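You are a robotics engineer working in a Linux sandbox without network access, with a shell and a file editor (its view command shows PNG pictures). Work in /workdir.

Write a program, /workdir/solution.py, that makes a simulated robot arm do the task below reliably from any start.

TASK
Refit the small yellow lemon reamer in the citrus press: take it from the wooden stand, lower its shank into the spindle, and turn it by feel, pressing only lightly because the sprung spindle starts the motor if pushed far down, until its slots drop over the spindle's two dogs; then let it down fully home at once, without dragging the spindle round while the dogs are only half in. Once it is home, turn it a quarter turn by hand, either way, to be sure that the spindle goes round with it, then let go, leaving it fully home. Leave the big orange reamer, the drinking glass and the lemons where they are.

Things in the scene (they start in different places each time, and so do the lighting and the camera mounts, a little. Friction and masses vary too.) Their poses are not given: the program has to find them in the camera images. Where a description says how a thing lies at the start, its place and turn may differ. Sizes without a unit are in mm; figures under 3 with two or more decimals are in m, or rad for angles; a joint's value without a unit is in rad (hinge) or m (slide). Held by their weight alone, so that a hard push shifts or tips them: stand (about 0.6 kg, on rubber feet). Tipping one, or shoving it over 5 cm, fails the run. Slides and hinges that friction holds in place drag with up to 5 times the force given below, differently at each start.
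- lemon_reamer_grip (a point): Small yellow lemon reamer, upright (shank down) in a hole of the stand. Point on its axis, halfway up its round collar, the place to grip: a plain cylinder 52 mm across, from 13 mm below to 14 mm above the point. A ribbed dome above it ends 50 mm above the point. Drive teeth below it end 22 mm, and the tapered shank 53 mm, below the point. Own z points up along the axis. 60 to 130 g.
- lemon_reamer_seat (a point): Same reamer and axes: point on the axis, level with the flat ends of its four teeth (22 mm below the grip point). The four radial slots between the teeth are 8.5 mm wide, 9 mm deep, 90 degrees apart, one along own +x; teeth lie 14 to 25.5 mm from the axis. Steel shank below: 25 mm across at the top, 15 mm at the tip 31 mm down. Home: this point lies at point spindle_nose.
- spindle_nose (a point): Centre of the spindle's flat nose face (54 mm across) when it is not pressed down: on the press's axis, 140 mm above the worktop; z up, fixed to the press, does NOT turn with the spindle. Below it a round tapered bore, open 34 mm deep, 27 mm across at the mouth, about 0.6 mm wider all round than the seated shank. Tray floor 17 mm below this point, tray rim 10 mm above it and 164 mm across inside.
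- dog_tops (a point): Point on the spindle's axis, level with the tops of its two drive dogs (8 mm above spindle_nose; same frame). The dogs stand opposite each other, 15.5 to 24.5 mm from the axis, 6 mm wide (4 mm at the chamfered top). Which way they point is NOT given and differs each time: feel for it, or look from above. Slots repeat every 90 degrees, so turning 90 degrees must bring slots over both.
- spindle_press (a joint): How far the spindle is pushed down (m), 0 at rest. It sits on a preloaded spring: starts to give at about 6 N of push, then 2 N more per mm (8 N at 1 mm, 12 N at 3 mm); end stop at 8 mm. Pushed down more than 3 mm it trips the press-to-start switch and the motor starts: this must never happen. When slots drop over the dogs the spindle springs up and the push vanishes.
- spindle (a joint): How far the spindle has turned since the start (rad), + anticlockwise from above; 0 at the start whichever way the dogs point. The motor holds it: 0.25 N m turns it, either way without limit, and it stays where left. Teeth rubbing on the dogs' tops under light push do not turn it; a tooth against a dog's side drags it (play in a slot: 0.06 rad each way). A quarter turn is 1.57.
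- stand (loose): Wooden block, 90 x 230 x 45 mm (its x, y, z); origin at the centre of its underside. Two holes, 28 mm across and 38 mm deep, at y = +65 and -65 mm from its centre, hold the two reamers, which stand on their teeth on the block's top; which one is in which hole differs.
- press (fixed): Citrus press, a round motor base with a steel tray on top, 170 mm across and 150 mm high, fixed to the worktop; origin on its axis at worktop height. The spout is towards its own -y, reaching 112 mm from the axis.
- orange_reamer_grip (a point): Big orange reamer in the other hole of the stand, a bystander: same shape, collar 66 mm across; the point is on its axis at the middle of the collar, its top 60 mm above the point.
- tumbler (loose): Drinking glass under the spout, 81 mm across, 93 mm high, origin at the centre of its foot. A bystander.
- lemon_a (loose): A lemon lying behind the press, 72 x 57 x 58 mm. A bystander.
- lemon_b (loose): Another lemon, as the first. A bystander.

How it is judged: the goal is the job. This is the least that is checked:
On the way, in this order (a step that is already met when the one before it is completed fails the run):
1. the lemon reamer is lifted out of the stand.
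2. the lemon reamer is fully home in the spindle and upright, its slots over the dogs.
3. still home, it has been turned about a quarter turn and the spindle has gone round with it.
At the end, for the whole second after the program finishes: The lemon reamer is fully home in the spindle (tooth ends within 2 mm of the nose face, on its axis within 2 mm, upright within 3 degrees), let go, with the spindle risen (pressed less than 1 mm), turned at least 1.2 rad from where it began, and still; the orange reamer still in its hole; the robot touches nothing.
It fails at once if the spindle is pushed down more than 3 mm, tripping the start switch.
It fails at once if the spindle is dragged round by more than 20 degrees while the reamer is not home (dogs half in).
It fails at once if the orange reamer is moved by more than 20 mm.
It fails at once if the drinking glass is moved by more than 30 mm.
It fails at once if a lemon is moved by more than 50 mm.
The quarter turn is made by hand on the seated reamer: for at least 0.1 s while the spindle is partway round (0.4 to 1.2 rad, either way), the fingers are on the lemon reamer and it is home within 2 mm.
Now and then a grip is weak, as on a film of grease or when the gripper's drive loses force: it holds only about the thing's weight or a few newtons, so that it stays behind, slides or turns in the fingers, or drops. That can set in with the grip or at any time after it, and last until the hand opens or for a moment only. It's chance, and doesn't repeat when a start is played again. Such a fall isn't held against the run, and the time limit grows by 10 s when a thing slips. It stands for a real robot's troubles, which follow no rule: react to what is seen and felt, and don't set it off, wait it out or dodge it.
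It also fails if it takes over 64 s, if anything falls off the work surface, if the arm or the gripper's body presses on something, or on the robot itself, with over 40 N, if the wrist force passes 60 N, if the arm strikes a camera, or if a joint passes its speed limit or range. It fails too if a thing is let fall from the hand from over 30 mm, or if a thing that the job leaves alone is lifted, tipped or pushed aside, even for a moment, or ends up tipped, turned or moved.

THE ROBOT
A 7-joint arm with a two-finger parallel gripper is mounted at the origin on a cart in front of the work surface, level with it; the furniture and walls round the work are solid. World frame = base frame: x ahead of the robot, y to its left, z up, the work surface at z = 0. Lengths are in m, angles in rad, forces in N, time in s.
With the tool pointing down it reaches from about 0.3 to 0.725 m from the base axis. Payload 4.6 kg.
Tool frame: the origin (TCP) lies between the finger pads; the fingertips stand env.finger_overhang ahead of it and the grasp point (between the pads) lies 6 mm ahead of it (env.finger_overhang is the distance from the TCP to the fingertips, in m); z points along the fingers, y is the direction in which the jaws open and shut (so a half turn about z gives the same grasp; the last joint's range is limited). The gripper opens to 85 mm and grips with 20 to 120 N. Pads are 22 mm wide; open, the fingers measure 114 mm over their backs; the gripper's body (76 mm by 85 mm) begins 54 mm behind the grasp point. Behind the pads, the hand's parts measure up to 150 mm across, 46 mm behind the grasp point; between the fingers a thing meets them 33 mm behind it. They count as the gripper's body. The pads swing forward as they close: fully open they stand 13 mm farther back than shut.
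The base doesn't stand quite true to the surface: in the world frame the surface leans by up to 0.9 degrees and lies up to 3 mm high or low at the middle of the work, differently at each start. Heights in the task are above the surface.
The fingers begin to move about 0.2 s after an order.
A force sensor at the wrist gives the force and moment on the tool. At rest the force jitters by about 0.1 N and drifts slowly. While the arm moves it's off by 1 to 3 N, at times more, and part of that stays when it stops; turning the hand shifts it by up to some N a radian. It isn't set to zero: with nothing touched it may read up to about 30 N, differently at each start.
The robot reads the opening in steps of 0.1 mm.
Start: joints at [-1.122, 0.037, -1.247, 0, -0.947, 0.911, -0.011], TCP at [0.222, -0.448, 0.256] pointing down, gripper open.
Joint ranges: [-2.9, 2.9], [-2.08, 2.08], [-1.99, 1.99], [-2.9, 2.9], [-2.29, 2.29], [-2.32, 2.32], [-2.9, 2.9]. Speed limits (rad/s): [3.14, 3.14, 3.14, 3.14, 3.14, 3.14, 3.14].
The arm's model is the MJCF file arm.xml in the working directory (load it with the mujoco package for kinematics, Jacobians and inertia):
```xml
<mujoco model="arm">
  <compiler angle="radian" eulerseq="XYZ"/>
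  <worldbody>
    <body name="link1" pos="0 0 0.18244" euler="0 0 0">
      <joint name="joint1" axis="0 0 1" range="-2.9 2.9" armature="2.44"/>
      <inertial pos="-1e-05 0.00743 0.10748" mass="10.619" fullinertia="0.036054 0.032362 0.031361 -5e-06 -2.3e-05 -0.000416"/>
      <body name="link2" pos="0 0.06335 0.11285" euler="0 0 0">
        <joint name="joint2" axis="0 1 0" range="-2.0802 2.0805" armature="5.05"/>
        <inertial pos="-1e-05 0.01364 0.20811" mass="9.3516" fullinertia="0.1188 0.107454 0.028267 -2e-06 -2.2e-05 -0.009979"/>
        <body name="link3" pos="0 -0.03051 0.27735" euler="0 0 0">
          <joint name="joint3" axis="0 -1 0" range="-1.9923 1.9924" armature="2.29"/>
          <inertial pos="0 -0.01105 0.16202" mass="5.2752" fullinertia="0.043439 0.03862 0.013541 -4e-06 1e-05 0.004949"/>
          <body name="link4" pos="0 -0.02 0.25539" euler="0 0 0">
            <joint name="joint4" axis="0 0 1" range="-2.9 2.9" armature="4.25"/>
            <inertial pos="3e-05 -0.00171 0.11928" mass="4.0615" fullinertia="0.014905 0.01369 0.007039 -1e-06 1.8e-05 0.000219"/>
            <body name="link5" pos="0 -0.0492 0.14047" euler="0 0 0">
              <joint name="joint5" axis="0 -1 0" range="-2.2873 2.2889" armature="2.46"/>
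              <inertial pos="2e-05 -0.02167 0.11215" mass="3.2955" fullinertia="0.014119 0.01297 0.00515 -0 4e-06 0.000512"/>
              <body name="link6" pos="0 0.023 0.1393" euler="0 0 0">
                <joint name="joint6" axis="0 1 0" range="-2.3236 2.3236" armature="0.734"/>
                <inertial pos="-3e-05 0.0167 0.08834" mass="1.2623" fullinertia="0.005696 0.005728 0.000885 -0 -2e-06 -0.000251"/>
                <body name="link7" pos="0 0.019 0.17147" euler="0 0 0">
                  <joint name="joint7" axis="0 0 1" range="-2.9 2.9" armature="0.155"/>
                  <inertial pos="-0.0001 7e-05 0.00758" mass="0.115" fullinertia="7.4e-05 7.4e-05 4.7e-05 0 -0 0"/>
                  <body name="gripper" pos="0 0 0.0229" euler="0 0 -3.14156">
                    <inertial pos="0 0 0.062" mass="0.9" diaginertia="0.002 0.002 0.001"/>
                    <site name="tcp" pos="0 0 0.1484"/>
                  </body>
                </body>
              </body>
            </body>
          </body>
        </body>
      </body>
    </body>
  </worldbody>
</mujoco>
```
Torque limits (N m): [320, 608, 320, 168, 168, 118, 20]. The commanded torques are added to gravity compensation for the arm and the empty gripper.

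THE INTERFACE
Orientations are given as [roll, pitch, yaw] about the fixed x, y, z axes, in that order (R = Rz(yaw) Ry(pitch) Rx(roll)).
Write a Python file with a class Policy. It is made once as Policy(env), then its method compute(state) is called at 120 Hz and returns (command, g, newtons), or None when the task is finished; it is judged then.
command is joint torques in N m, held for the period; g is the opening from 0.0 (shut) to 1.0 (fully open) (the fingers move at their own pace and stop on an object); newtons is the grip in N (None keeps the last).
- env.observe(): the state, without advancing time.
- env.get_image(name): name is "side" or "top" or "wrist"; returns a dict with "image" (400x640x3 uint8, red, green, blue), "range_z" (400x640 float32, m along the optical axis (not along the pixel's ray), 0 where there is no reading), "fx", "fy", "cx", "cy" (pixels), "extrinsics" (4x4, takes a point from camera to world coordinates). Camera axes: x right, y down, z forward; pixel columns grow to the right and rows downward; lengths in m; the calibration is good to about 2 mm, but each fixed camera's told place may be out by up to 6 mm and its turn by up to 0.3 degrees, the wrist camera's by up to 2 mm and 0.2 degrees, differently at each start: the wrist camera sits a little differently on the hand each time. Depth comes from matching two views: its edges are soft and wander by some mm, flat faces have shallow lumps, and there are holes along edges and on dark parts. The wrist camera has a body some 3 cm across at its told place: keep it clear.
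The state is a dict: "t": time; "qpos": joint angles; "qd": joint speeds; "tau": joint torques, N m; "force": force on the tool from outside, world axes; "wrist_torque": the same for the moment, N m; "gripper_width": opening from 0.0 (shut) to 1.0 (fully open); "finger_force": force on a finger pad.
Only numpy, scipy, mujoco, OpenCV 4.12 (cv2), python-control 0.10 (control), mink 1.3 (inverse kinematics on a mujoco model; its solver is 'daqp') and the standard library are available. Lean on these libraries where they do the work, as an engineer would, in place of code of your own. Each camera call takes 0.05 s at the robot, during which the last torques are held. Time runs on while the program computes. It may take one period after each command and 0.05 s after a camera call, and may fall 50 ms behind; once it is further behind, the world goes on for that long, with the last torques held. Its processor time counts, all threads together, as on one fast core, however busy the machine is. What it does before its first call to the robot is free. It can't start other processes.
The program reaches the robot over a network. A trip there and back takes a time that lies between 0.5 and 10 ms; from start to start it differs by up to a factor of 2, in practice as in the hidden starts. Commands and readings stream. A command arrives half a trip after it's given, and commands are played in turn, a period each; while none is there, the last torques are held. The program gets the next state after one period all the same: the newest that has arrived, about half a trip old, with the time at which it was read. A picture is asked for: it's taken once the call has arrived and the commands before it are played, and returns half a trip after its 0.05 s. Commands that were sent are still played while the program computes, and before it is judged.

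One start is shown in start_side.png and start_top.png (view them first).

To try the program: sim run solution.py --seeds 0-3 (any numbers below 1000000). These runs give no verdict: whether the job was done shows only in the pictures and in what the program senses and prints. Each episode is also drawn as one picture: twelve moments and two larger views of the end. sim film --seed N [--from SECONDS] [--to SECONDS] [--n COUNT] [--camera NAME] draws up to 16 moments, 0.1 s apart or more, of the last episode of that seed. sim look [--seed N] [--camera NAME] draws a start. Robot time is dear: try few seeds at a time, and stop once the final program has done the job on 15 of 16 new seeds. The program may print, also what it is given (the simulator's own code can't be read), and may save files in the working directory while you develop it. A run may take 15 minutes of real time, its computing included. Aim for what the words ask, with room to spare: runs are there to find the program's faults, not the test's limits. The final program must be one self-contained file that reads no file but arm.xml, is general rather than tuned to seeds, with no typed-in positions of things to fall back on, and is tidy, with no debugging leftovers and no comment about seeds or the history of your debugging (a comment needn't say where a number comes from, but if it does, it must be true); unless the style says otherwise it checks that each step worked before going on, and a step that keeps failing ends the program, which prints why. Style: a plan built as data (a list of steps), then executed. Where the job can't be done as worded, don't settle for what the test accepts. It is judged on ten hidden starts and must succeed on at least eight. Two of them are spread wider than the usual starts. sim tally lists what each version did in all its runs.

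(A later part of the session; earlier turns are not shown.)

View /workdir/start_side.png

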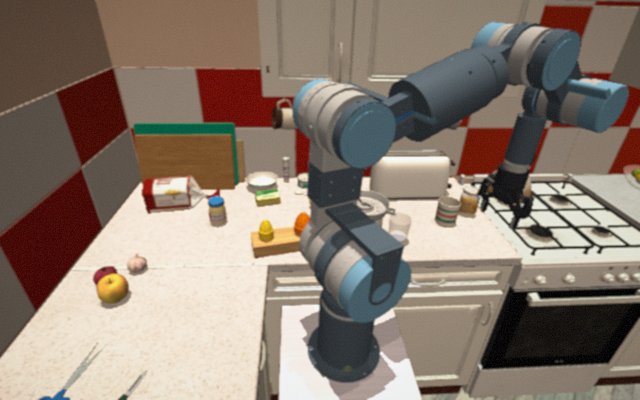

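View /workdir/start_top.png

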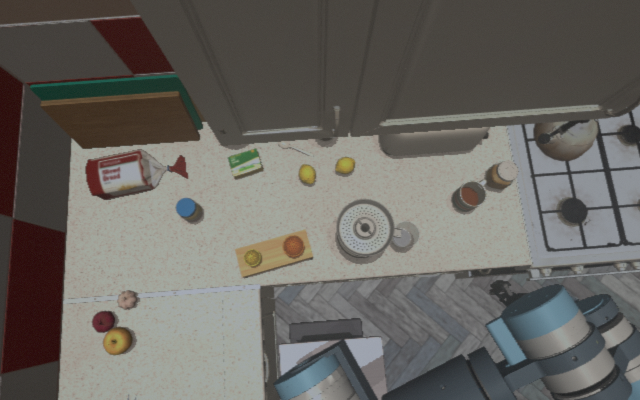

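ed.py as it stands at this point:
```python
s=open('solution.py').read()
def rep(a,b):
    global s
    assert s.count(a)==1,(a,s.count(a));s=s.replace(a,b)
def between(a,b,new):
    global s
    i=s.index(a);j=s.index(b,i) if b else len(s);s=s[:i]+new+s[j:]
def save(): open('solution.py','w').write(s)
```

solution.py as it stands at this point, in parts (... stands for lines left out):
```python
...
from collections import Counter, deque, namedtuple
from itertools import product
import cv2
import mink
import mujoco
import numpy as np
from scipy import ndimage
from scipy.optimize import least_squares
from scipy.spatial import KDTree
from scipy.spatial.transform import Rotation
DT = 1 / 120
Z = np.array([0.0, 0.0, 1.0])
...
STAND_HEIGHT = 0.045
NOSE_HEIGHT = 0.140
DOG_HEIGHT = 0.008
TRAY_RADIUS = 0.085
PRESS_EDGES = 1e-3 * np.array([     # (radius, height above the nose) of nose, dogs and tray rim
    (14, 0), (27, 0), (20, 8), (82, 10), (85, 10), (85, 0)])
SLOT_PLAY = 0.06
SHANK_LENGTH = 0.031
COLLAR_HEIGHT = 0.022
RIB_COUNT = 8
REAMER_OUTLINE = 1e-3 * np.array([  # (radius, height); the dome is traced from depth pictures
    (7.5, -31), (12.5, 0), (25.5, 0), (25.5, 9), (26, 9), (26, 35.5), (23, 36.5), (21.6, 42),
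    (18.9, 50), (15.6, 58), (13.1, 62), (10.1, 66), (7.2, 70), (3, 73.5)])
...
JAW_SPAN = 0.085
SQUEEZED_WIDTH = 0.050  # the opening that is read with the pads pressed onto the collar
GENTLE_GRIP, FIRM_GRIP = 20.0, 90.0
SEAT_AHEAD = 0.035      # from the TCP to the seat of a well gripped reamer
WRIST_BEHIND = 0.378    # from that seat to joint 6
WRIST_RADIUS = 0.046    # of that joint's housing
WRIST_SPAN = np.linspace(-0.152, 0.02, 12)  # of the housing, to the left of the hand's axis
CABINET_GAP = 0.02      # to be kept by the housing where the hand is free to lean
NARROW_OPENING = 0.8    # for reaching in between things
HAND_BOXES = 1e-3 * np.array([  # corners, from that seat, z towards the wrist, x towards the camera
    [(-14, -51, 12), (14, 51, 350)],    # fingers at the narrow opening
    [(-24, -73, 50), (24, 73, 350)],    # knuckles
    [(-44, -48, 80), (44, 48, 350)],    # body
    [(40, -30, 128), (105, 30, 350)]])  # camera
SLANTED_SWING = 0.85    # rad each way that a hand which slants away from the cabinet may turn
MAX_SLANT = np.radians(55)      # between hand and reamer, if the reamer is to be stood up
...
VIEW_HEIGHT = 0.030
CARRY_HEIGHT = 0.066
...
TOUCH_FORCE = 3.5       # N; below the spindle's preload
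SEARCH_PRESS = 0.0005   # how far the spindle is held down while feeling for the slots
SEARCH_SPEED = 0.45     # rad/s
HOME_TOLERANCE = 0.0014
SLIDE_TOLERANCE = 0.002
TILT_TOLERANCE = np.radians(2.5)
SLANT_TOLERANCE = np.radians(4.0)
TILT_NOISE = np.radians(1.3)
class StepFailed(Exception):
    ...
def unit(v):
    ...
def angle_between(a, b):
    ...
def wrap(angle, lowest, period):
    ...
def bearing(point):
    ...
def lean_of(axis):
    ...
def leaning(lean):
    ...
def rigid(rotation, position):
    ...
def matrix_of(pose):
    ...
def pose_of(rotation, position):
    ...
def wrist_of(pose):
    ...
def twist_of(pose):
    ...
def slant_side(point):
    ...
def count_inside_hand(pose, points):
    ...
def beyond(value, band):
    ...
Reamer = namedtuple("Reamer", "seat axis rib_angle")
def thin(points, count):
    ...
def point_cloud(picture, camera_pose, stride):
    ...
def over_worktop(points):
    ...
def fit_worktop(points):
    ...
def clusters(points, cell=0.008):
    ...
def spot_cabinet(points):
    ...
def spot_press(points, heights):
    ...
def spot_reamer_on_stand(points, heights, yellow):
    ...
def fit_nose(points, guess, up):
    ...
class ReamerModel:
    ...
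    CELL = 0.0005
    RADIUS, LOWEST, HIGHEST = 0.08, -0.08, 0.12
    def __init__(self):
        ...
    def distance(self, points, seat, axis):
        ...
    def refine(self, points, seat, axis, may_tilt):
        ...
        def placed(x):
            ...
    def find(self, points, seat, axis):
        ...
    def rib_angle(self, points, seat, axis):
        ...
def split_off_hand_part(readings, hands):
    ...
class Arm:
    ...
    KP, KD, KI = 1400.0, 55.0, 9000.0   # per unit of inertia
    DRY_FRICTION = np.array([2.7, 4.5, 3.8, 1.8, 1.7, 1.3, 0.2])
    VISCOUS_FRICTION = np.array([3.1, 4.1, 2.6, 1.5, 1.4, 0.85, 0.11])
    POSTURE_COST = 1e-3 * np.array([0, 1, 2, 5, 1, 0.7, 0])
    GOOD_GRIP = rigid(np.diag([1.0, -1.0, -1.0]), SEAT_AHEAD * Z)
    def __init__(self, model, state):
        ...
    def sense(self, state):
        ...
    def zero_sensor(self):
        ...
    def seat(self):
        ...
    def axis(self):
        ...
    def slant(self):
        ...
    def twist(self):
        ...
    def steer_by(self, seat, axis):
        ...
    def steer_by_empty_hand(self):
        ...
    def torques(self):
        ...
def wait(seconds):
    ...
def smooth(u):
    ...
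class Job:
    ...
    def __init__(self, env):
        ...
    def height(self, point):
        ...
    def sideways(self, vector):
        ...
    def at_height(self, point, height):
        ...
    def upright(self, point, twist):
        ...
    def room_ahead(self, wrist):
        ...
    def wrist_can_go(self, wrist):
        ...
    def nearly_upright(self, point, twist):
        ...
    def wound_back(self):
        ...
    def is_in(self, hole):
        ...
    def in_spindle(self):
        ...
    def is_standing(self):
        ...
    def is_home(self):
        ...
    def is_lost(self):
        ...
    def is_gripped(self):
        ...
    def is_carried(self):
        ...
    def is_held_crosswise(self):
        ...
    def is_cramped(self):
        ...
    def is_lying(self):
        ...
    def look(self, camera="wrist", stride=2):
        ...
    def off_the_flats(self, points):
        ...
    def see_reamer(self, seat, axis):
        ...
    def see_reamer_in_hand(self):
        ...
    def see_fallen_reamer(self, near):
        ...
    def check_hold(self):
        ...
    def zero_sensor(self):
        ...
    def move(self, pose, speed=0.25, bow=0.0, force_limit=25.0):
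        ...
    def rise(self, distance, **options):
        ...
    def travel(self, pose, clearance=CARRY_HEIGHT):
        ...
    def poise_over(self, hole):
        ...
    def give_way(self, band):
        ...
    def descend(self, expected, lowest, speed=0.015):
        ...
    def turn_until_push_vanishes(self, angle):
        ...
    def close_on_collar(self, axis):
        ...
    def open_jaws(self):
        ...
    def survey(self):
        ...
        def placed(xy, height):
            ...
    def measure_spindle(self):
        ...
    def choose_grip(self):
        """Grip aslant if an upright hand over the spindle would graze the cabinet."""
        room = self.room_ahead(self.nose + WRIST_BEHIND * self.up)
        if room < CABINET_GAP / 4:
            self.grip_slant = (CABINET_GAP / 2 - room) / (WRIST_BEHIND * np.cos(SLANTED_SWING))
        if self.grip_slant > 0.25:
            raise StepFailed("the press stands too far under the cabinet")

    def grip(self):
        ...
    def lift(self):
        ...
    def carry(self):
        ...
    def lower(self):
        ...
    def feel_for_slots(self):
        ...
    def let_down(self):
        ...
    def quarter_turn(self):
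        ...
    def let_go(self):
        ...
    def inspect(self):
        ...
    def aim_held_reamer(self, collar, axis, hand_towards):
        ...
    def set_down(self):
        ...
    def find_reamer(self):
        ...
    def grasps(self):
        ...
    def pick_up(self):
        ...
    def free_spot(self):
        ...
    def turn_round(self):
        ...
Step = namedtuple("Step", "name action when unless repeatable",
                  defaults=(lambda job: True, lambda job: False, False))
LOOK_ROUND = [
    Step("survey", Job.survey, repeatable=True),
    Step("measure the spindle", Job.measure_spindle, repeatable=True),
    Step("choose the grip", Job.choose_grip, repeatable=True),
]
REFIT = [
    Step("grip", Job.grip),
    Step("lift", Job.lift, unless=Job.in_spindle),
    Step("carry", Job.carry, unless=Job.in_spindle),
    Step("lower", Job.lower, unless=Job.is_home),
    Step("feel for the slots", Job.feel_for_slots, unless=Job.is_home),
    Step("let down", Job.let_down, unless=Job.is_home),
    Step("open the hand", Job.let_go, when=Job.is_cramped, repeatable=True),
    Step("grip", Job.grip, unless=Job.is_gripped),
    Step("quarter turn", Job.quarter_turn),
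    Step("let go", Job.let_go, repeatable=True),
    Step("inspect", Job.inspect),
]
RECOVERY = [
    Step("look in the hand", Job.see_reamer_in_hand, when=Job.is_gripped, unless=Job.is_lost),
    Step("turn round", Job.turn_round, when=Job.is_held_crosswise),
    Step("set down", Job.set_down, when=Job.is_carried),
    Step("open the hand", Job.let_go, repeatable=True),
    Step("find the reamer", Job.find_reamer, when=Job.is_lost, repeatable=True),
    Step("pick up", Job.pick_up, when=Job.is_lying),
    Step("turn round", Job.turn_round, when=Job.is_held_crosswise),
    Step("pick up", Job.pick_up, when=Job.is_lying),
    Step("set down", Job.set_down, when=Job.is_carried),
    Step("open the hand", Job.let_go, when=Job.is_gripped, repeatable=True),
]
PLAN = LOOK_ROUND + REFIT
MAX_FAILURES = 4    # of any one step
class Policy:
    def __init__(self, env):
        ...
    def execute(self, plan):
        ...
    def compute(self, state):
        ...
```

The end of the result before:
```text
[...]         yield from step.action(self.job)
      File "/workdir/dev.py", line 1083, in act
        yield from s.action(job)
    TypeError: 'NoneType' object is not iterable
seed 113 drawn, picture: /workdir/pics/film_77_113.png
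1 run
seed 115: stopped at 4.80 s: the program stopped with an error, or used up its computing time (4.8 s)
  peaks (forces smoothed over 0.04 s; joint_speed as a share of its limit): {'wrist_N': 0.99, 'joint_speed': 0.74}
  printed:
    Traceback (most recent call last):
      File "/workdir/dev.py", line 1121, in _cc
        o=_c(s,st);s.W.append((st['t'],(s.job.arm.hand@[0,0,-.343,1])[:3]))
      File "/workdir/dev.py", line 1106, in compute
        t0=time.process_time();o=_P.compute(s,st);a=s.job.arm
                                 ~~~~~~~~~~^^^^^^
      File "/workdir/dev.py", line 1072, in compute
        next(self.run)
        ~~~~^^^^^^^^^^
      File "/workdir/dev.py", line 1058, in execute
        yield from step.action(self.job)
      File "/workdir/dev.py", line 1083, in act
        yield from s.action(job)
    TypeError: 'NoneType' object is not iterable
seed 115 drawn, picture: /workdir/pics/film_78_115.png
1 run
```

```bash
cd /workdir; python - <<'E'
from ed import *
rep('''too far under the cabinet")
''','''too far under the cabinet")
        yield
''')
save()
E
cat solution.py devtail.py > dev.py; echo "VERB=False" >> dev.py; for s in 113 115 118-119; do sim run dev.py --seeds $s | cut -c1-200| grep -v drawn; done
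cat >> dev.py <<'E'
VERB=True
_sc=spot_cabinet
def spot_cabinet(p): return _sc(p)-[.045,0]
E
sim run dev.py --seeds 108 >/dev/null --help; sed -i 's/-\[.045,0\]/-[.055,0]/' dev.py; sim run dev.py --seeds 108
```

```text
seed 113: ran (27.72 s, 0.18 s of it while the program computed)
  peaks (forces smoothed over 0.04 s; joint_speed as a share of its limit): {'wrist_N': 6.91, 'joint_speed': 0.74}
  printed:
    Done: the reamer is home (+0.0 mm) and has turned 1.63 rad with the spindle.
    d/r_30904.pkl [(0.0, 'survey'), (0.3, 'measure the spindle'), (4.8, 'choose the grip'), (4.9, 'grip'), (10.6, 'lift'), (12.3, 'carry'), (14.5, 'lower'), (16.9, 'feel for the slots'), (19.7, 'let d
    slant 0.000 least room 19.8 mm at 6.9 s
1 run
seed 115: ran (27.65 s, 0.17 s of it while the program computed)
  peaks (forces smoothed over 0.04 s; joint_speed as a share of its limit): {'wrist_N': 6.56, 'joint_speed': 0.74}
  printed:
    Done: the reamer is home (+0.1 mm) and has turned 1.62 rad with the spindle.
    d/r_28547.pkl [(0.0, 'survey'), (0.3, 'measure the spindle'), (4.7, 'choose the grip'), (4.8, 'grip'), (10.0, 'lift'), (11.6, 'carry'), (13.7, 'lower'), (16.1, 'feel for the slots'), (19.6, 'let d
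    slant 0.000 least room 33.2 mm at 11.9 s
1 run
seed 118: ran (26.57 s, 0.14 s of it while the program computed)
  peaks (forces smoothed over 0.04 s; joint_speed as a share of its limit): {'wrist_N': 6.37, 'joint_speed': 0.78}
  printed:
    Done: the reamer is home (-0.1 mm) and has turned 1.63 rad with the spindle.
    d/r_28461.pkl [(0.0, 'survey'), (0.3, 'measure the spindle'), (5.0, 'choose the grip'), (5.1, 'grip'), (10.3, 'lift'), (11.9, 'carry'), (13.7, 'lower'), (16.1, 'feel for the slots'), (18.3, 'let d
    slant 0.000 least room 5.5 mm at 17.7 s
seed 119: ran (27.97 s, 0.15 s of it while the program computed)
  peaks (forces smoothed over 0.04 s; joint_speed as a share of its limit): {'wrist_N': 7.36, 'joint_speed': 0.74}
  printed:
    Done: the reamer is home (+0.1 mm) and has turned 1.63 rad with the spindle.
    d/r_27009.pkl [(0.0, 'survey'), (0.3, 'measure the spindle'), (5.4, 'choose the grip'), (5.5, 'grip'), (10.6, 'lift'), (12.2, 'carry'), (14.1, 'lower'), (16.5, 'feel for the slots'), (19.9, 'let d
    slant 0.000 least room 20.0 mm at 7.6 s
2 run
seed 108: ran (32.78 s, 0.21 s of it while the program computed)
  peaks (forces smoothed over 0.04 s; joint_speed as a share of its limit): {'wrist_N': 6.94, 'joint_speed': 0.77}
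  printed:
      7.2 grip         hand [ -0.33  -6.89 104.71] nose [-60.29 378.99] h -94.44 rib 0.130 (1102, 0.04, 1.0) w 85.0 ff 0 touch None
     10.3 grip         hand [-3.38  0.1  35.31] nose [-60.36 378.86] h -94.33 rib 0.138 (2665, 0.26, 0.98) w 49.4 ff 93 touch None
     10.9 lift         hand [-3.38  0.13 35.32] nose [-60.32 378.92] h -79.05 rib 0.132 (2633, 0.37, 0.99) w 49.4 ff 93 touch None
     11.9 lift         hand [-3.22  0.06 35.34] nose [-60.38 379.08] h 66.03 rib 0.135 (2644, 0.64, 0.99) w 49.3 ff 93 touch None
     13.6 carry        hand [-3.37  0.12 35.36] nose [-0.14  0.05] h 65.94 rib 0.063 (2590, 0.18, 0.98) w 49.3 ff 93 touch None
     16.2 lower        hand [-3.39  0.09 35.26] nose [0.04 0.03] h 8.34 rib 0.057 (2631, 0.12, 0.99) w 49.3 ff 93 touch 8.24
     20.5 let down     hand [-3.42  0.09 35.32] nose [0.03 0.05] h 0.31 rib 0.287 (2647, 0.22, 0.98) w 49.3 ff 93 touch 0.37
     22.8 grip         hand [ -5.91   6.59 104.56] nose [0.   0.17] h 0.13 rib 0.291 (1109, 0.0, 1.0) w 85.0 ff 0 touch 0.37
     25.5 grip         hand [-3.5   0.05 35.31] nose [-0.1   0.08] h 0.25 rib 0.299 (2650, 0.14, 0.99) w 49.4 ff 93 touch 0.37
     27.0 quarter turn hand [-3.5   0.01 35.38] nose [-0.06  0.09] h 0.53 rib 0.043 (2639, 0.2, 0.99) w 49.3 ff 93 touch 0.37
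     28.2 quarter turn hand [-3.57  0.06 35.27] nose [-0.16  0.04] h 0.63 rib -0.198 (2671, 0.23, 0.99) w 49.3 ff 93 touch 0.37
     29.4 quarter turn hand [-3.49  0.02 35.2 ] nose [-0.09  0.07] h 0.71 rib 0.341 (2641, 0.18, 0.98) w 49.3 ff 93 touch 0.37
     31.3 inspect      hand [-15.4   -1.25 104.83] nose [-0.09  0.01] h 0.08 rib 0.293 (1028, 0.05, 1.0) w 85.0 ff 0 touch 0.37
    Done: the reamer is home (+0.1 mm) and has turned 1.61 rad with the spindle.
    d/r_25486.pkl [(0.0, 'survey'), (0.3, 'measure the spindle'), (4.8, 'choose the grip'), (4.9, 'grip'), (10.3, 'lift'), (11.9, 'carry'), (13.9, 'lower'), (16.2, 'feel for the slots'), (19.6, 'let down'), (20.5, 'open the hand'), (21.7, 'grip'), (25.5, 'quarter turn'), (29.7, 'let go'), (31.1, 'inspect')]
    slant 0.152 least room 3.6 mm at 16.9 s
seed 108 drawn, picture: /workdir/pics/film_83_108.png
1 run
```

```bash
cd /workdir; for i in 0 7 13 25; do python kin.py $i > kk$i.txt 2>&1 & done; wait; cat kk*.txt | grep -v "   at" | python -c "
import sys,re,collections
L=sys.stdin.read().splitlines();print(collections.Counter(re.search(r'\] +\d+ (.*) T',l).group(1) for l in L))
for k in('T','v','v7','acc','q3','q7','err','xmax'): print(k,sorted(abs(float(re.search(' '+k+r' (\S+)',l).group(1))) for l in L)[-3:])"
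sed -i 's/T-.2+.085/T-.2+.06/' inj.py
cat solution.py devtail.py inj.py > dev.py; echo "VERB=False;DROPS={30904:('lift',1.25,-.62),29463:('carry',.65,.63)}" >> dev.py; for s in 113 0; do sim run dev.py --seeds $s; done
```

```text
seed 113: ran (39.65 s, 0.17 s of it while the program computed)
  peaks (forces smoothed over 0.04 s; joint_speed as a share of its limit): {'wrist_N': 7.22, 'joint_speed': 0.74}
  printed:
    Step 'lift' failed at 12.3 s: the reamer has slid 11.5 mm in the fingers and leans 0 degrees.
    Done: the reamer is home (-0.1 mm) and has turned 1.63 rad with the spindle.
    d/r_30904.pkl [(0.0, 'survey'), (0.3, 'measure the spindle'), (4.8, 'choose the grip'), (4.9, 'grip'), (10.6, 'lift'), (12.5, 'look in the hand'), (12.7, 'set down'), (17.7, 'open the hand'), (18.9, 'grip'), (22.5, 'lift'), (24.1, 'carry'), (26.4, 'lower'), (28.8, 'feel for the slots'), (31.6, 'let down'), (32.6, 'quarter turn'), (36.9, 'let go'), (38.0, 'inspect')]
    slant 0.000 least room 19.8 mm at 6.9 s
seed 113 drawn, picture: /workdir/pics/film_84_113.png
1 run
seed 0: ran (19.75 s, 0.11 s of it while the program computed)
  peaks (forces smoothed over 0.04 s; joint_speed as a share of its limit): {'wrist_N': 4.75, 'joint_speed': 0.74}
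  printed:
    Step 'carry' failed at 14.2 s: the reamer is not where it should be.
    Step 'find the reamer' failed at 17.1 s: the reamer is nowhere within reach.
    Step 'find the reamer' failed at 17.5 s: the reamer is nowhere within reach.
    Step 'find the reamer' failed at 17.9 s: the reamer is nowhere within reach.
    Step 'find the reamer' failed at 18.3 s: the reamer is nowhere within reach.
    Giving up: step 'find the reamer' keeps failing.
    d/r_29463.pkl [(0.0, 'survey'), (0.3, 'measure the spindle'), (4.9, 'choose the grip'), (5.0, 'grip'), (10.5, 'lift'), (12.1, 'carry'), (14.4, 'open the hand'), (15.3, 'find the reamer'), (17.4, 'find the reamer'), (17.8, 'find the reamer'), (18.2, 'find the reamer')]
    slant 0.000 least room 14.0 mm at 2.0 s
seed 0 drawn, picture: /workdir/pics/film_85_0.png
1 run
Traceback (most recent call last):
  File "<string>", line 3, in <module>
    L=sys.stdin.read().splitlines();print(collections.Counter(re.search(r'\] +\d+ (.*) T',l).group(1) for l in L))
                                          ~~~~~~~~~~~~~~~~~~~^^^^^^^^^^^^^^^^^^^^^^^^^^^^^^^^^^^^^^^^^^^^^^^^^^^^
  File "<string>", line 3, in <genexpr>
    L=sys.stdin.read().splitlines();print(collections.Counter(re.search(r'\] +\d+ (.*) T',l).group(1) for l in L))
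                                                              ^^^^^^^^^^^^^^^^^^^^^^^^^^^^^^^^^^^^
AttributeError: 'NoneType' object has no attribute 'group'
```

```bash
cd /workdir; cat kk*.txt | cut -c1-150; python -c "
import cv2;cv2.imwrite('m.png',cv2.imread('pics/film_85_0.png')[675:])"
```

View /workdir/m.png

```text
Traceback (most recent call last):
  File "/workdir/kin.py", line 25, in <module>
    j.open_jaws=lambda:iter(());run(getattr(j,st.action.__name__)());done+=st.name[0]
                                ~~~^^^^^^^^^^^^^^^^^^^^^^^^^^^^^^^^^
  File "/workdir/kin.py", line 18, in run
    for _ in g:
             ^
  File "/workdir/solution.py", line 967, in pick_up
    around = yield from self.see_fallen_reamer(self.reamer.seat + 0.03 * self.reamer.axis)
             ^^^^^^^^^^^^^^^^^^^^^^^^^^^^^^^^^^^^^^^^^^^^^^^^^^^^^^^^^^^^^^^^^^^^^^^^^^^^^
  File "/workdir/kin.py", line 13, in see_fallen_reamer
    yield from s.travel(s.upright(s.over(near,S.CARRY_HEIGHT),-np.pi/2));return np.zeros((1,3))
                                  ^^^^^^
AttributeError: 'J' object has no attribute 'over'. Did you mean: 'lower'?
Traceback (most recent call last):
  File "/workdir/kin.py", line 25, in <module>
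    j.open_jaws=lambda:iter(());run(getattr(j,st.action.__name__)());done+=st.name[0]
                                ~~~^^^^^^^^^^^^^^^^^^^^^^^^^^^^^^^^^
  File "/workdir/kin.py", line 18, in run
    for _ in g:
             ^
  File "/workdir/solution.py", line 967, in pick_up
    around = yield from self.see_fallen_reamer(self.reamer.seat + 0.03 * self.reamer.axis)
             ^^^^^^^^^^^^^^^^^^^^^^^^^^^^^^^^^^^^^^^^^^^^^^^^^^^^^^^^^^^^^^^^^^^^^^^^^^^^^
  File "/workdir/kin.py", line 13, in see_fallen_reamer
    yield from s.travel(s.upright(s.over(near,S.CARRY_HEIGHT),-np.pi/2));return np.zeros((1,3))
                                  ^^^^^^
AttributeError: 'J' object has no attribute 'over'. Did you mean: 'lower'?
Traceback (most recent call last):
  File "/workdir/kin.py", line 25, in <module>
    j.open_jaws=lambda:iter(());run(getattr(j,st.action.__name__)());done+=st.name[0]
                                ~~~^^^^^^^^^^^^^^^^^^^^^^^^^^^^^^^^^
  File "/workdir/kin.py", line 18, in run
    for _ in g:
             ^
  File "/workdir/solution.py", line 967, in pick_up
    around = yield from self.see_fallen_reamer(self.reamer.seat + 0.03 * self.reamer.axis)
             ^^^^^^^^^^^^^^^^^^^^^^^^^^^^^^^^^^^^^^^^^^^^^^^^^^^^^^^^^^^^^^^^^^^^^^^^^^^^^
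  File "/workdir/kin.py", line 13, in see_fallen_reamer
    yield from s.travel(s.upright(s.over(near,S.CARRY_HEIGHT),-np.pi/2));return np.zeros((1,3))
                                  ^^^^^^
AttributeError: 'J' object has no attribute 'over'. Did you mean: 'lower'?
Traceback (most recent call last):
  File "/workdir/kin.py", line 25, in <module>
    j.open_jaws=lambda:iter(());run(getattr(j,st.action.__name__)());done+=st.name[0]
                                ~~~^^^^^^^^^^^^^^^^^^^^^^^^^^^^^^^^^
  File "/workdir/kin.py", line 18, in run
    for _ in g:
             ^
  File "/workdir/solution.py", line 967, in pick_up
    around = yield from self.see_fallen_reamer(self.reamer.seat + 0.03 * self.reamer.axis)
             ^^^^^^^^^^^^^^^^^^^^^^^^^^^^^^^^^^^^^^^^^^^^^^^^^^^^^^^^^^^^^^^^^^^^^^^^^^^^^
  File "/workdir/kin.py", line 13, in see_fallen_reamer
    yield from s.travel(s.upright(s.over(near,S.CARRY_HEIGHT),-np.pi/2));return np.zeros((1,3))
                                  ^^^^^^
AttributeError: 'J' object has no attribute 'over'. Did you mean: 'lower'?
```

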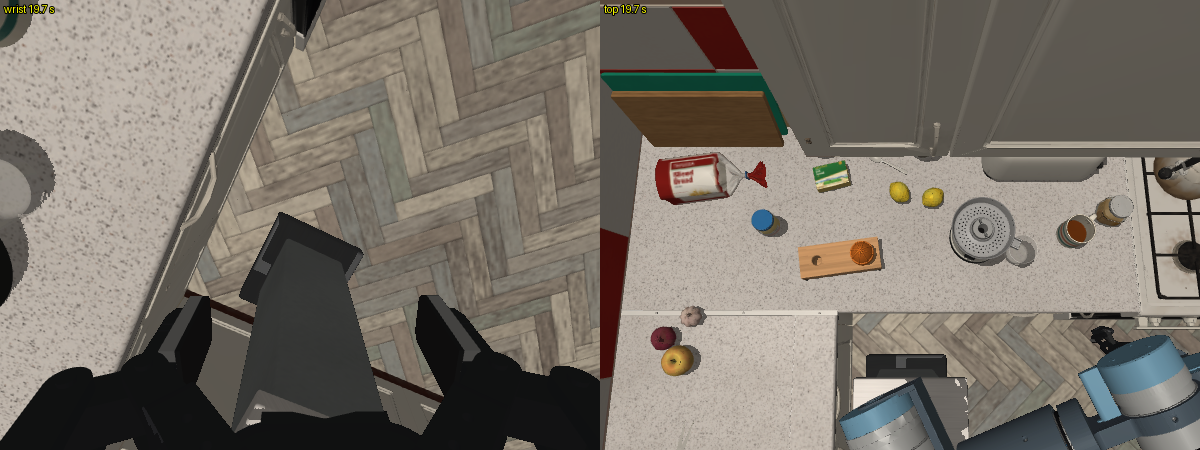

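```bash
cd /workdir; sed -i 's/yield from s.travel(s.upright(s.over(near,S.CARRY_HEIGHT),-np.pi\/2))/p=s.at_height(near,S.CARRY_HEIGHT);p[0]+=min(0,s.room_ahead(p)-.02);yield from s.travel(s.nearly_upright(p,-np.pi\/2))/' kin.py; for i in 0 7 13 25; do python kin.py $i > kk$i.txt 2>&1 & done; wait; cat kk*.txt | grep -v "   at" | python -c "
import sys,re,collections
L=sys.stdin.read().splitlines();print(collections.Counter(re.search(r'\] +\d+ (.*) T',l).group(1) for l in L))
for k in('T','v','v7','acc','q3','q7','err','xmax'): print(k,sorted(abs(float(re.search(' '+k+r' (\S+)',l).group(1))) for l in L)[-3:])"
cat solution.py devtail.py inj.py > dev.py; echo "VERB=False;TMAX=72;DROPS={31134:('carry',.35,.63)}" >> dev.py; sim run dev.py --seeds 1
```

```text
Counter({'ptps': 38, 'ps': 8, 'the hand cannot get at the fallen reamer': 2})
T [35.0, 35.0, 36.0]
v [1.65, 1.97, 2.03]
v7 [2.34, 2.35, 2.36]
acc [14.0, 17.0, 99.0]
q3 [1.8, 1.8, 1.94]
q7 [2.32, 2.32, 2.32]
err [0.0, 0.0, 0.1]
xmax [0.611, 0.616, 0.618]
seed 1: ran (60.52 s, 0.39 s of it while the program computed)
  peaks (forces smoothed over 0.04 s; joint_speed as a share of its limit): {'wrist_N': 7.84, 'joint_speed': 0.74}
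  printed:
    Step 'carry' failed at 13.1 s: the reamer is not where it should be.
    Done: the reamer is home (+0.0 mm) and has turned 1.62 rad with the spindle.
    d/r_31134.pkl [(0.0, 'survey'), (0.3, 'measure the spindle'), (4.7, 'choose the grip'), (4.8, 'grip'), (9.9, 'lift'), (11.5, 'carry'), (13.3, 'open the hand'), (14.0, 'find the reamer'), (18.6, 'pick up'), (25.2, 'turn round'), (31.9, 'pick up'), (40.3, 'set down'), (47.5, 'open the hand'), (48.7, 'grip'), (53.3, 'quarter turn'), (57.5, 'let go'), (58.7, 'inspect')]
    slant 0.000 least room 20.0 mm at 18.0 s
seed 1 drawn, picture: /workdir/pics/film_86_1.png
1 run
```

```bash
cd /workdir; sim run solution.py --seeds 200-207 | grep -v "drawn\|printed"; sim run solution.py --seeds 208-215 | grep -v "drawn\|printed"; python -c "
import cv2,numpy as np,glob
I=[cv2.resize(cv2.imread(glob.glob('pics/film_*_%d.png'%s)[0])[675:],(640,240),interpolation=cv2.INTER_AREA) for s in range(200,216)]
I+=[I[0]*0]*2
cv2.imwrite('m.png',np.vstack([np.hstack(I[i:i+3]) for i in range(0,18,3)]))"; sim tally | tail -3; grep -n -i "seed\|debug\|pickle\|open(" solution.py
```

View /workdir/m.png

```text
seed 200: ran (24.55 s)
  peaks (forces smoothed over 0.04 s; joint_speed as a share of its limit): {'wrist_N': 7.81, 'joint_speed': 0.75}
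    Done: the reamer is home (+0.1 mm) and has turned 1.62 rad with the spindle.
seed 201: ran (29.47 s)
  peaks (forces smoothed over 0.04 s; joint_speed as a share of its limit): {'wrist_N': 5.78, 'joint_speed': 0.74}
    Step 'grip' failed at 10.2 s: the grip has sunk to 3 N.
    Done: the reamer is home (+0.1 mm) and has turned 1.62 rad with the spindle.
seed 202: ran (25.42 s)
  peaks (forces smoothed over 0.04 s; joint_speed as a share of its limit): {'wrist_N': 7.3, 'joint_speed': 0.77}
    Done: the reamer is home (-0.0 mm) and has turned 1.63 rad with the spindle.
seed 203: ran (25.19 s)
  peaks (forces smoothed over 0.04 s; joint_speed as a share of its limit): {'wrist_N': 8.61, 'joint_speed': 0.74}
    Done: the reamer is home (+0.1 mm) and has turned 1.62 rad with the spindle.
seed 204: ran (44.35 s)
  peaks (forces smoothed over 0.04 s; joint_speed as a share of its limit): {'wrist_N': 7.36, 'joint_speed': 0.74}
    Step 'let down' failed at 18.0 s: the reamer has slid 2.3 mm in the fingers and leans 0 degrees.
    Step 'grip' failed at 22.8 s: the grip has sunk to 6 N.
    Step 'grip' failed at 27.5 s: the grip has sunk to 19 N.
    Done: the reamer is home (+0.1 mm) and has turned 1.63 rad with the spindle.
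seed 205: ran (23.77 s)
  peaks (forces smoothed over 0.04 s; joint_speed as a share of its limit): {'wrist_N': 9.7, 'joint_speed': 0.75}
    Done: the reamer is home (+0.1 mm) and has turned 1.62 rad with the spindle.
seed 206: ran (24.54 s)
  peaks (forces smoothed over 0.04 s; joint_speed as a share of its limit): {'wrist_N': 8.63, 'joint_speed': 0.76}
    Done: the reamer is home (+0.1 mm) and has turned 1.62 rad with the spindle.
seed 207: ran (27.13 s)
  peaks (forces smoothed over 0.04 s; joint_speed as a share of its limit): {'wrist_N': 7.13, 'joint_speed': 0.76}
    Done: the reamer is home (+0.2 mm) and has turned 1.63 rad with the spindle.
8 run
seed 208: ran (27.46 s)
  peaks (forces smoothed over 0.04 s; joint_speed as a share of its limit): {'wrist_N': 9.02, 'joint_speed': 0.75}
    Done: the reamer is home (+0.0 mm) and has turned 1.63 rad with the spindle.
seed 209: ran (25.93 s)
  peaks (forces smoothed over 0.04 s; joint_speed as a share of its limit): {'wrist_N': 6.4, 'joint_speed': 0.74}
    Done: the reamer is home (+0.0 mm) and has turned 1.63 rad with the spindle.
seed 210: ran (26.83 s)
  peaks (forces smoothed over 0.04 s; joint_speed as a share of its limit): {'wrist_N': 6.98, 'joint_speed': 0.74}
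    Done: the reamer is home (+0.2 mm) and has turned 1.62 rad with the spindle.
seed 211: ran (26.98 s)
  peaks (forces smoothed over 0.04 s; joint_speed as a share of its limit): {'wrist_N': 6.32, 'joint_speed': 0.75}
    Done: the reamer is home (+0.1 mm) and has turned 1.62 rad with the spindle.
seed 212: ran (26.31 s)
  peaks (forces smoothed over 0.04 s; joint_speed as a share of its limit): {'wrist_N': 7.16, 'joint_speed': 0.74}
    Done: the reamer is home (+0.1 mm) and has turned 1.62 rad with the spindle.
seed 213: ran (27.28 s)
  peaks (forces smoothed over 0.04 s; joint_speed as a share of its limit): {'wrist_N': 6.5, 'joint_speed': 0.76}
    Done: the reamer is home (-0.1 mm) and has turned 1.63 rad with the spindle.
seed 214: ran (26.06 s)
  peaks (forces smoothed over 0.04 s; joint_speed as a share of its limit): {'wrist_N': 6.41, 'joint_speed': 0.75}
    Done: the reamer is home (+0.1 mm) and has turned 1.62 rad with the spindle.
seed 215: ran (24.52 s)
  peaks (forces smoothed over 0.04 s; joint_speed as a share of its limit): {'wrist_N': 6.31, 'joint_speed': 0.74}
    Done: the reamer is home (+0.2 mm) and has turned 1.63 rad with the spindle.
8 run
version 16, dev.py: 2 runs, on seeds 0,113; peak wrist force 7 N, highest fall 672 mm, largest shift of a thing to be left alone 2 mm
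version 17, dev.py: 1 runs, on seeds 1; peak wrist force 8 N, highest fall 61 mm, largest shift of a thing to be left alone 3 mm
version 18, solution.py as it stands: 16 runs, on seeds 200-215; peak wrist force 10 N, highest fall 0 mm, largest shift of a thing to be left alone 0 mm
```

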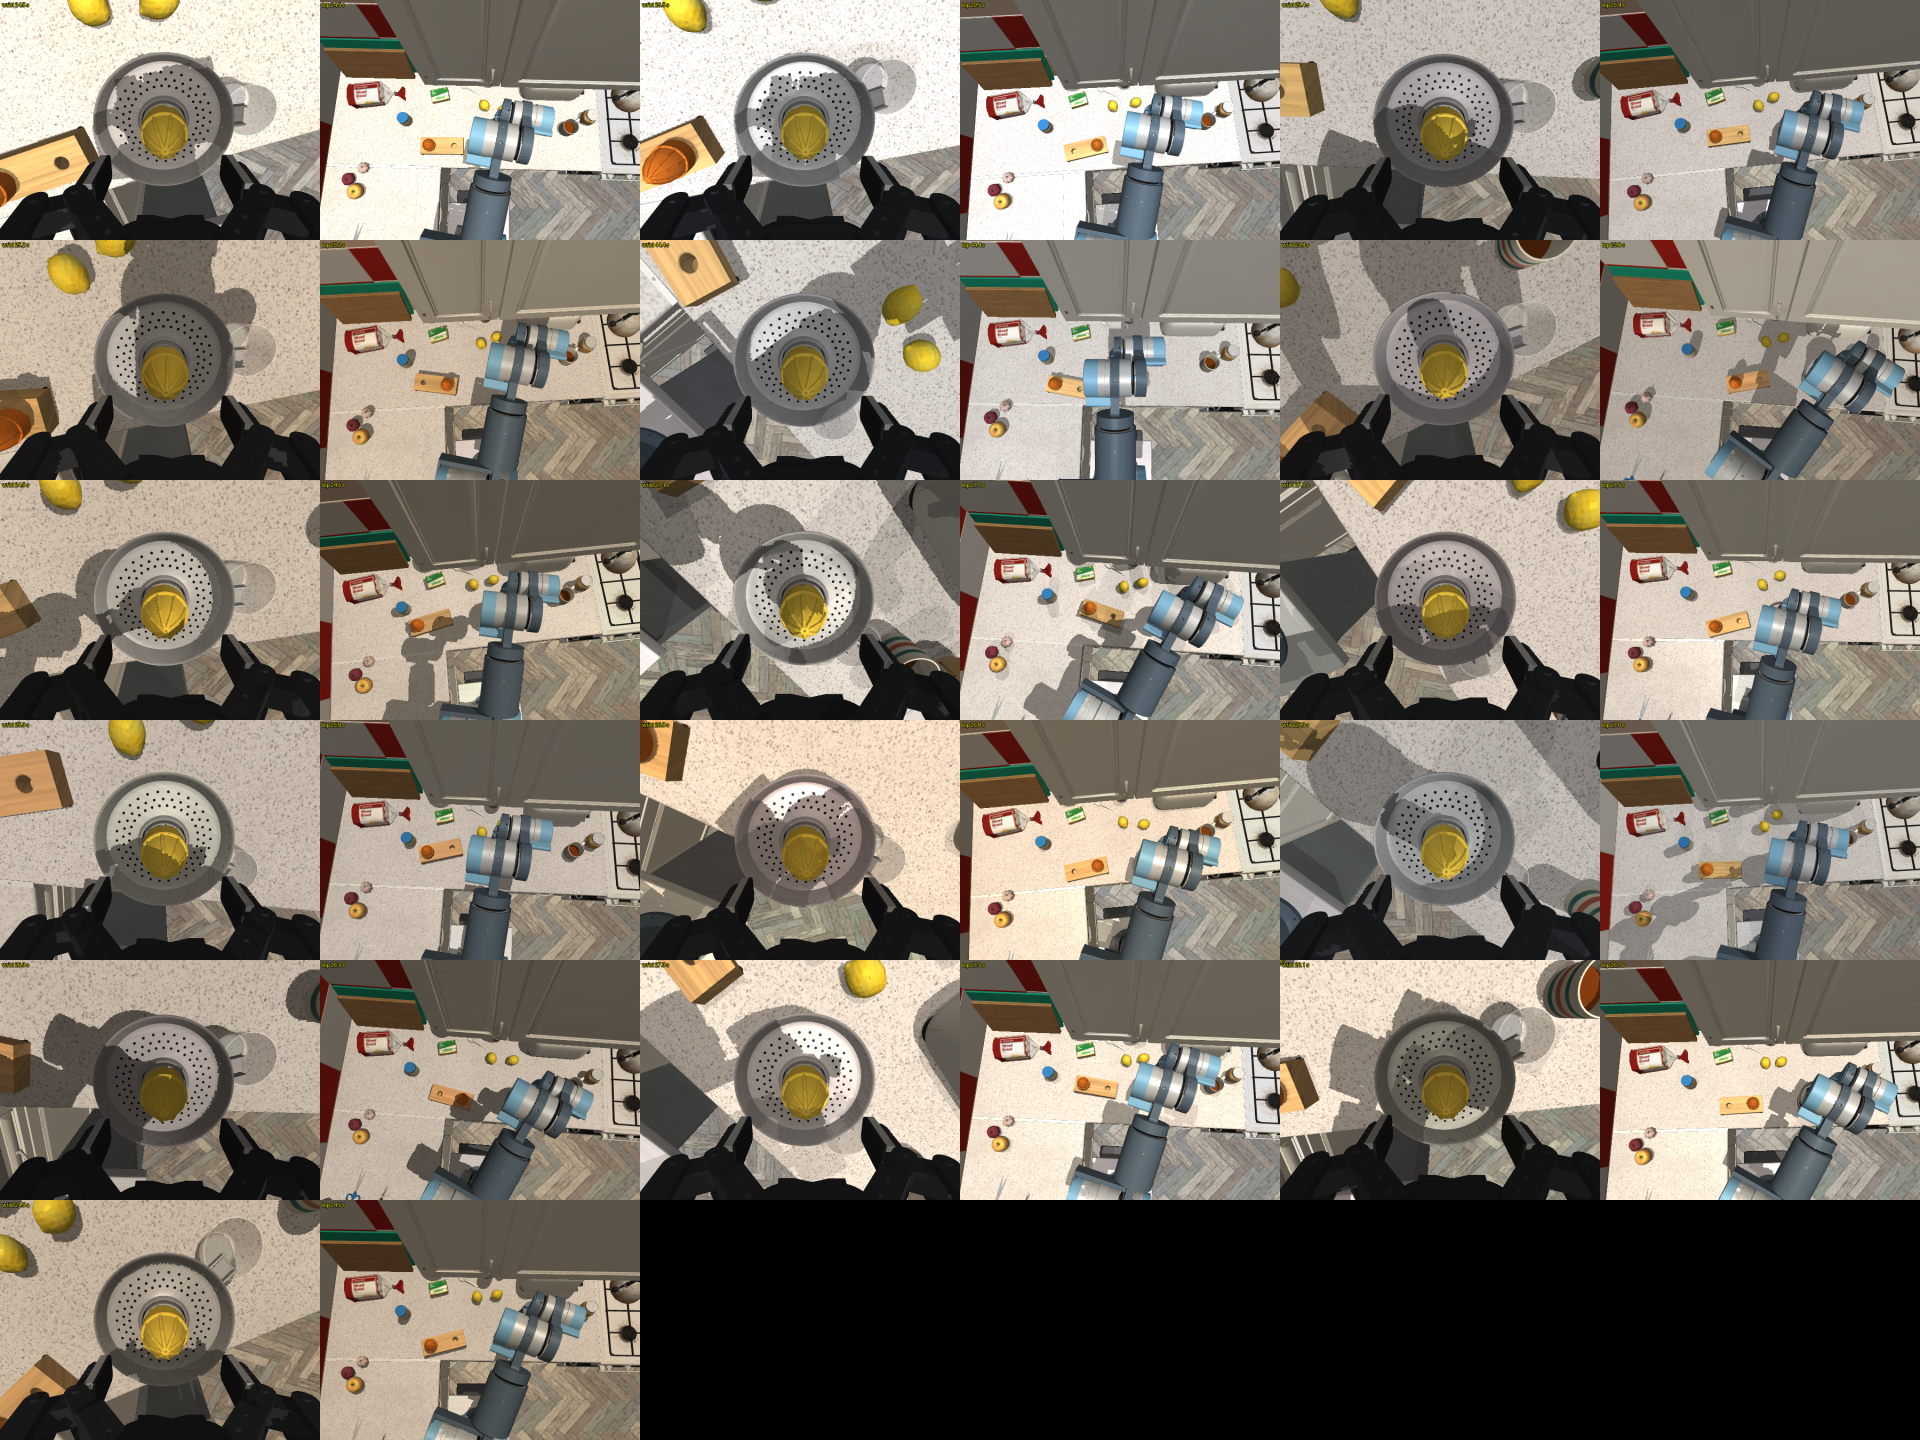

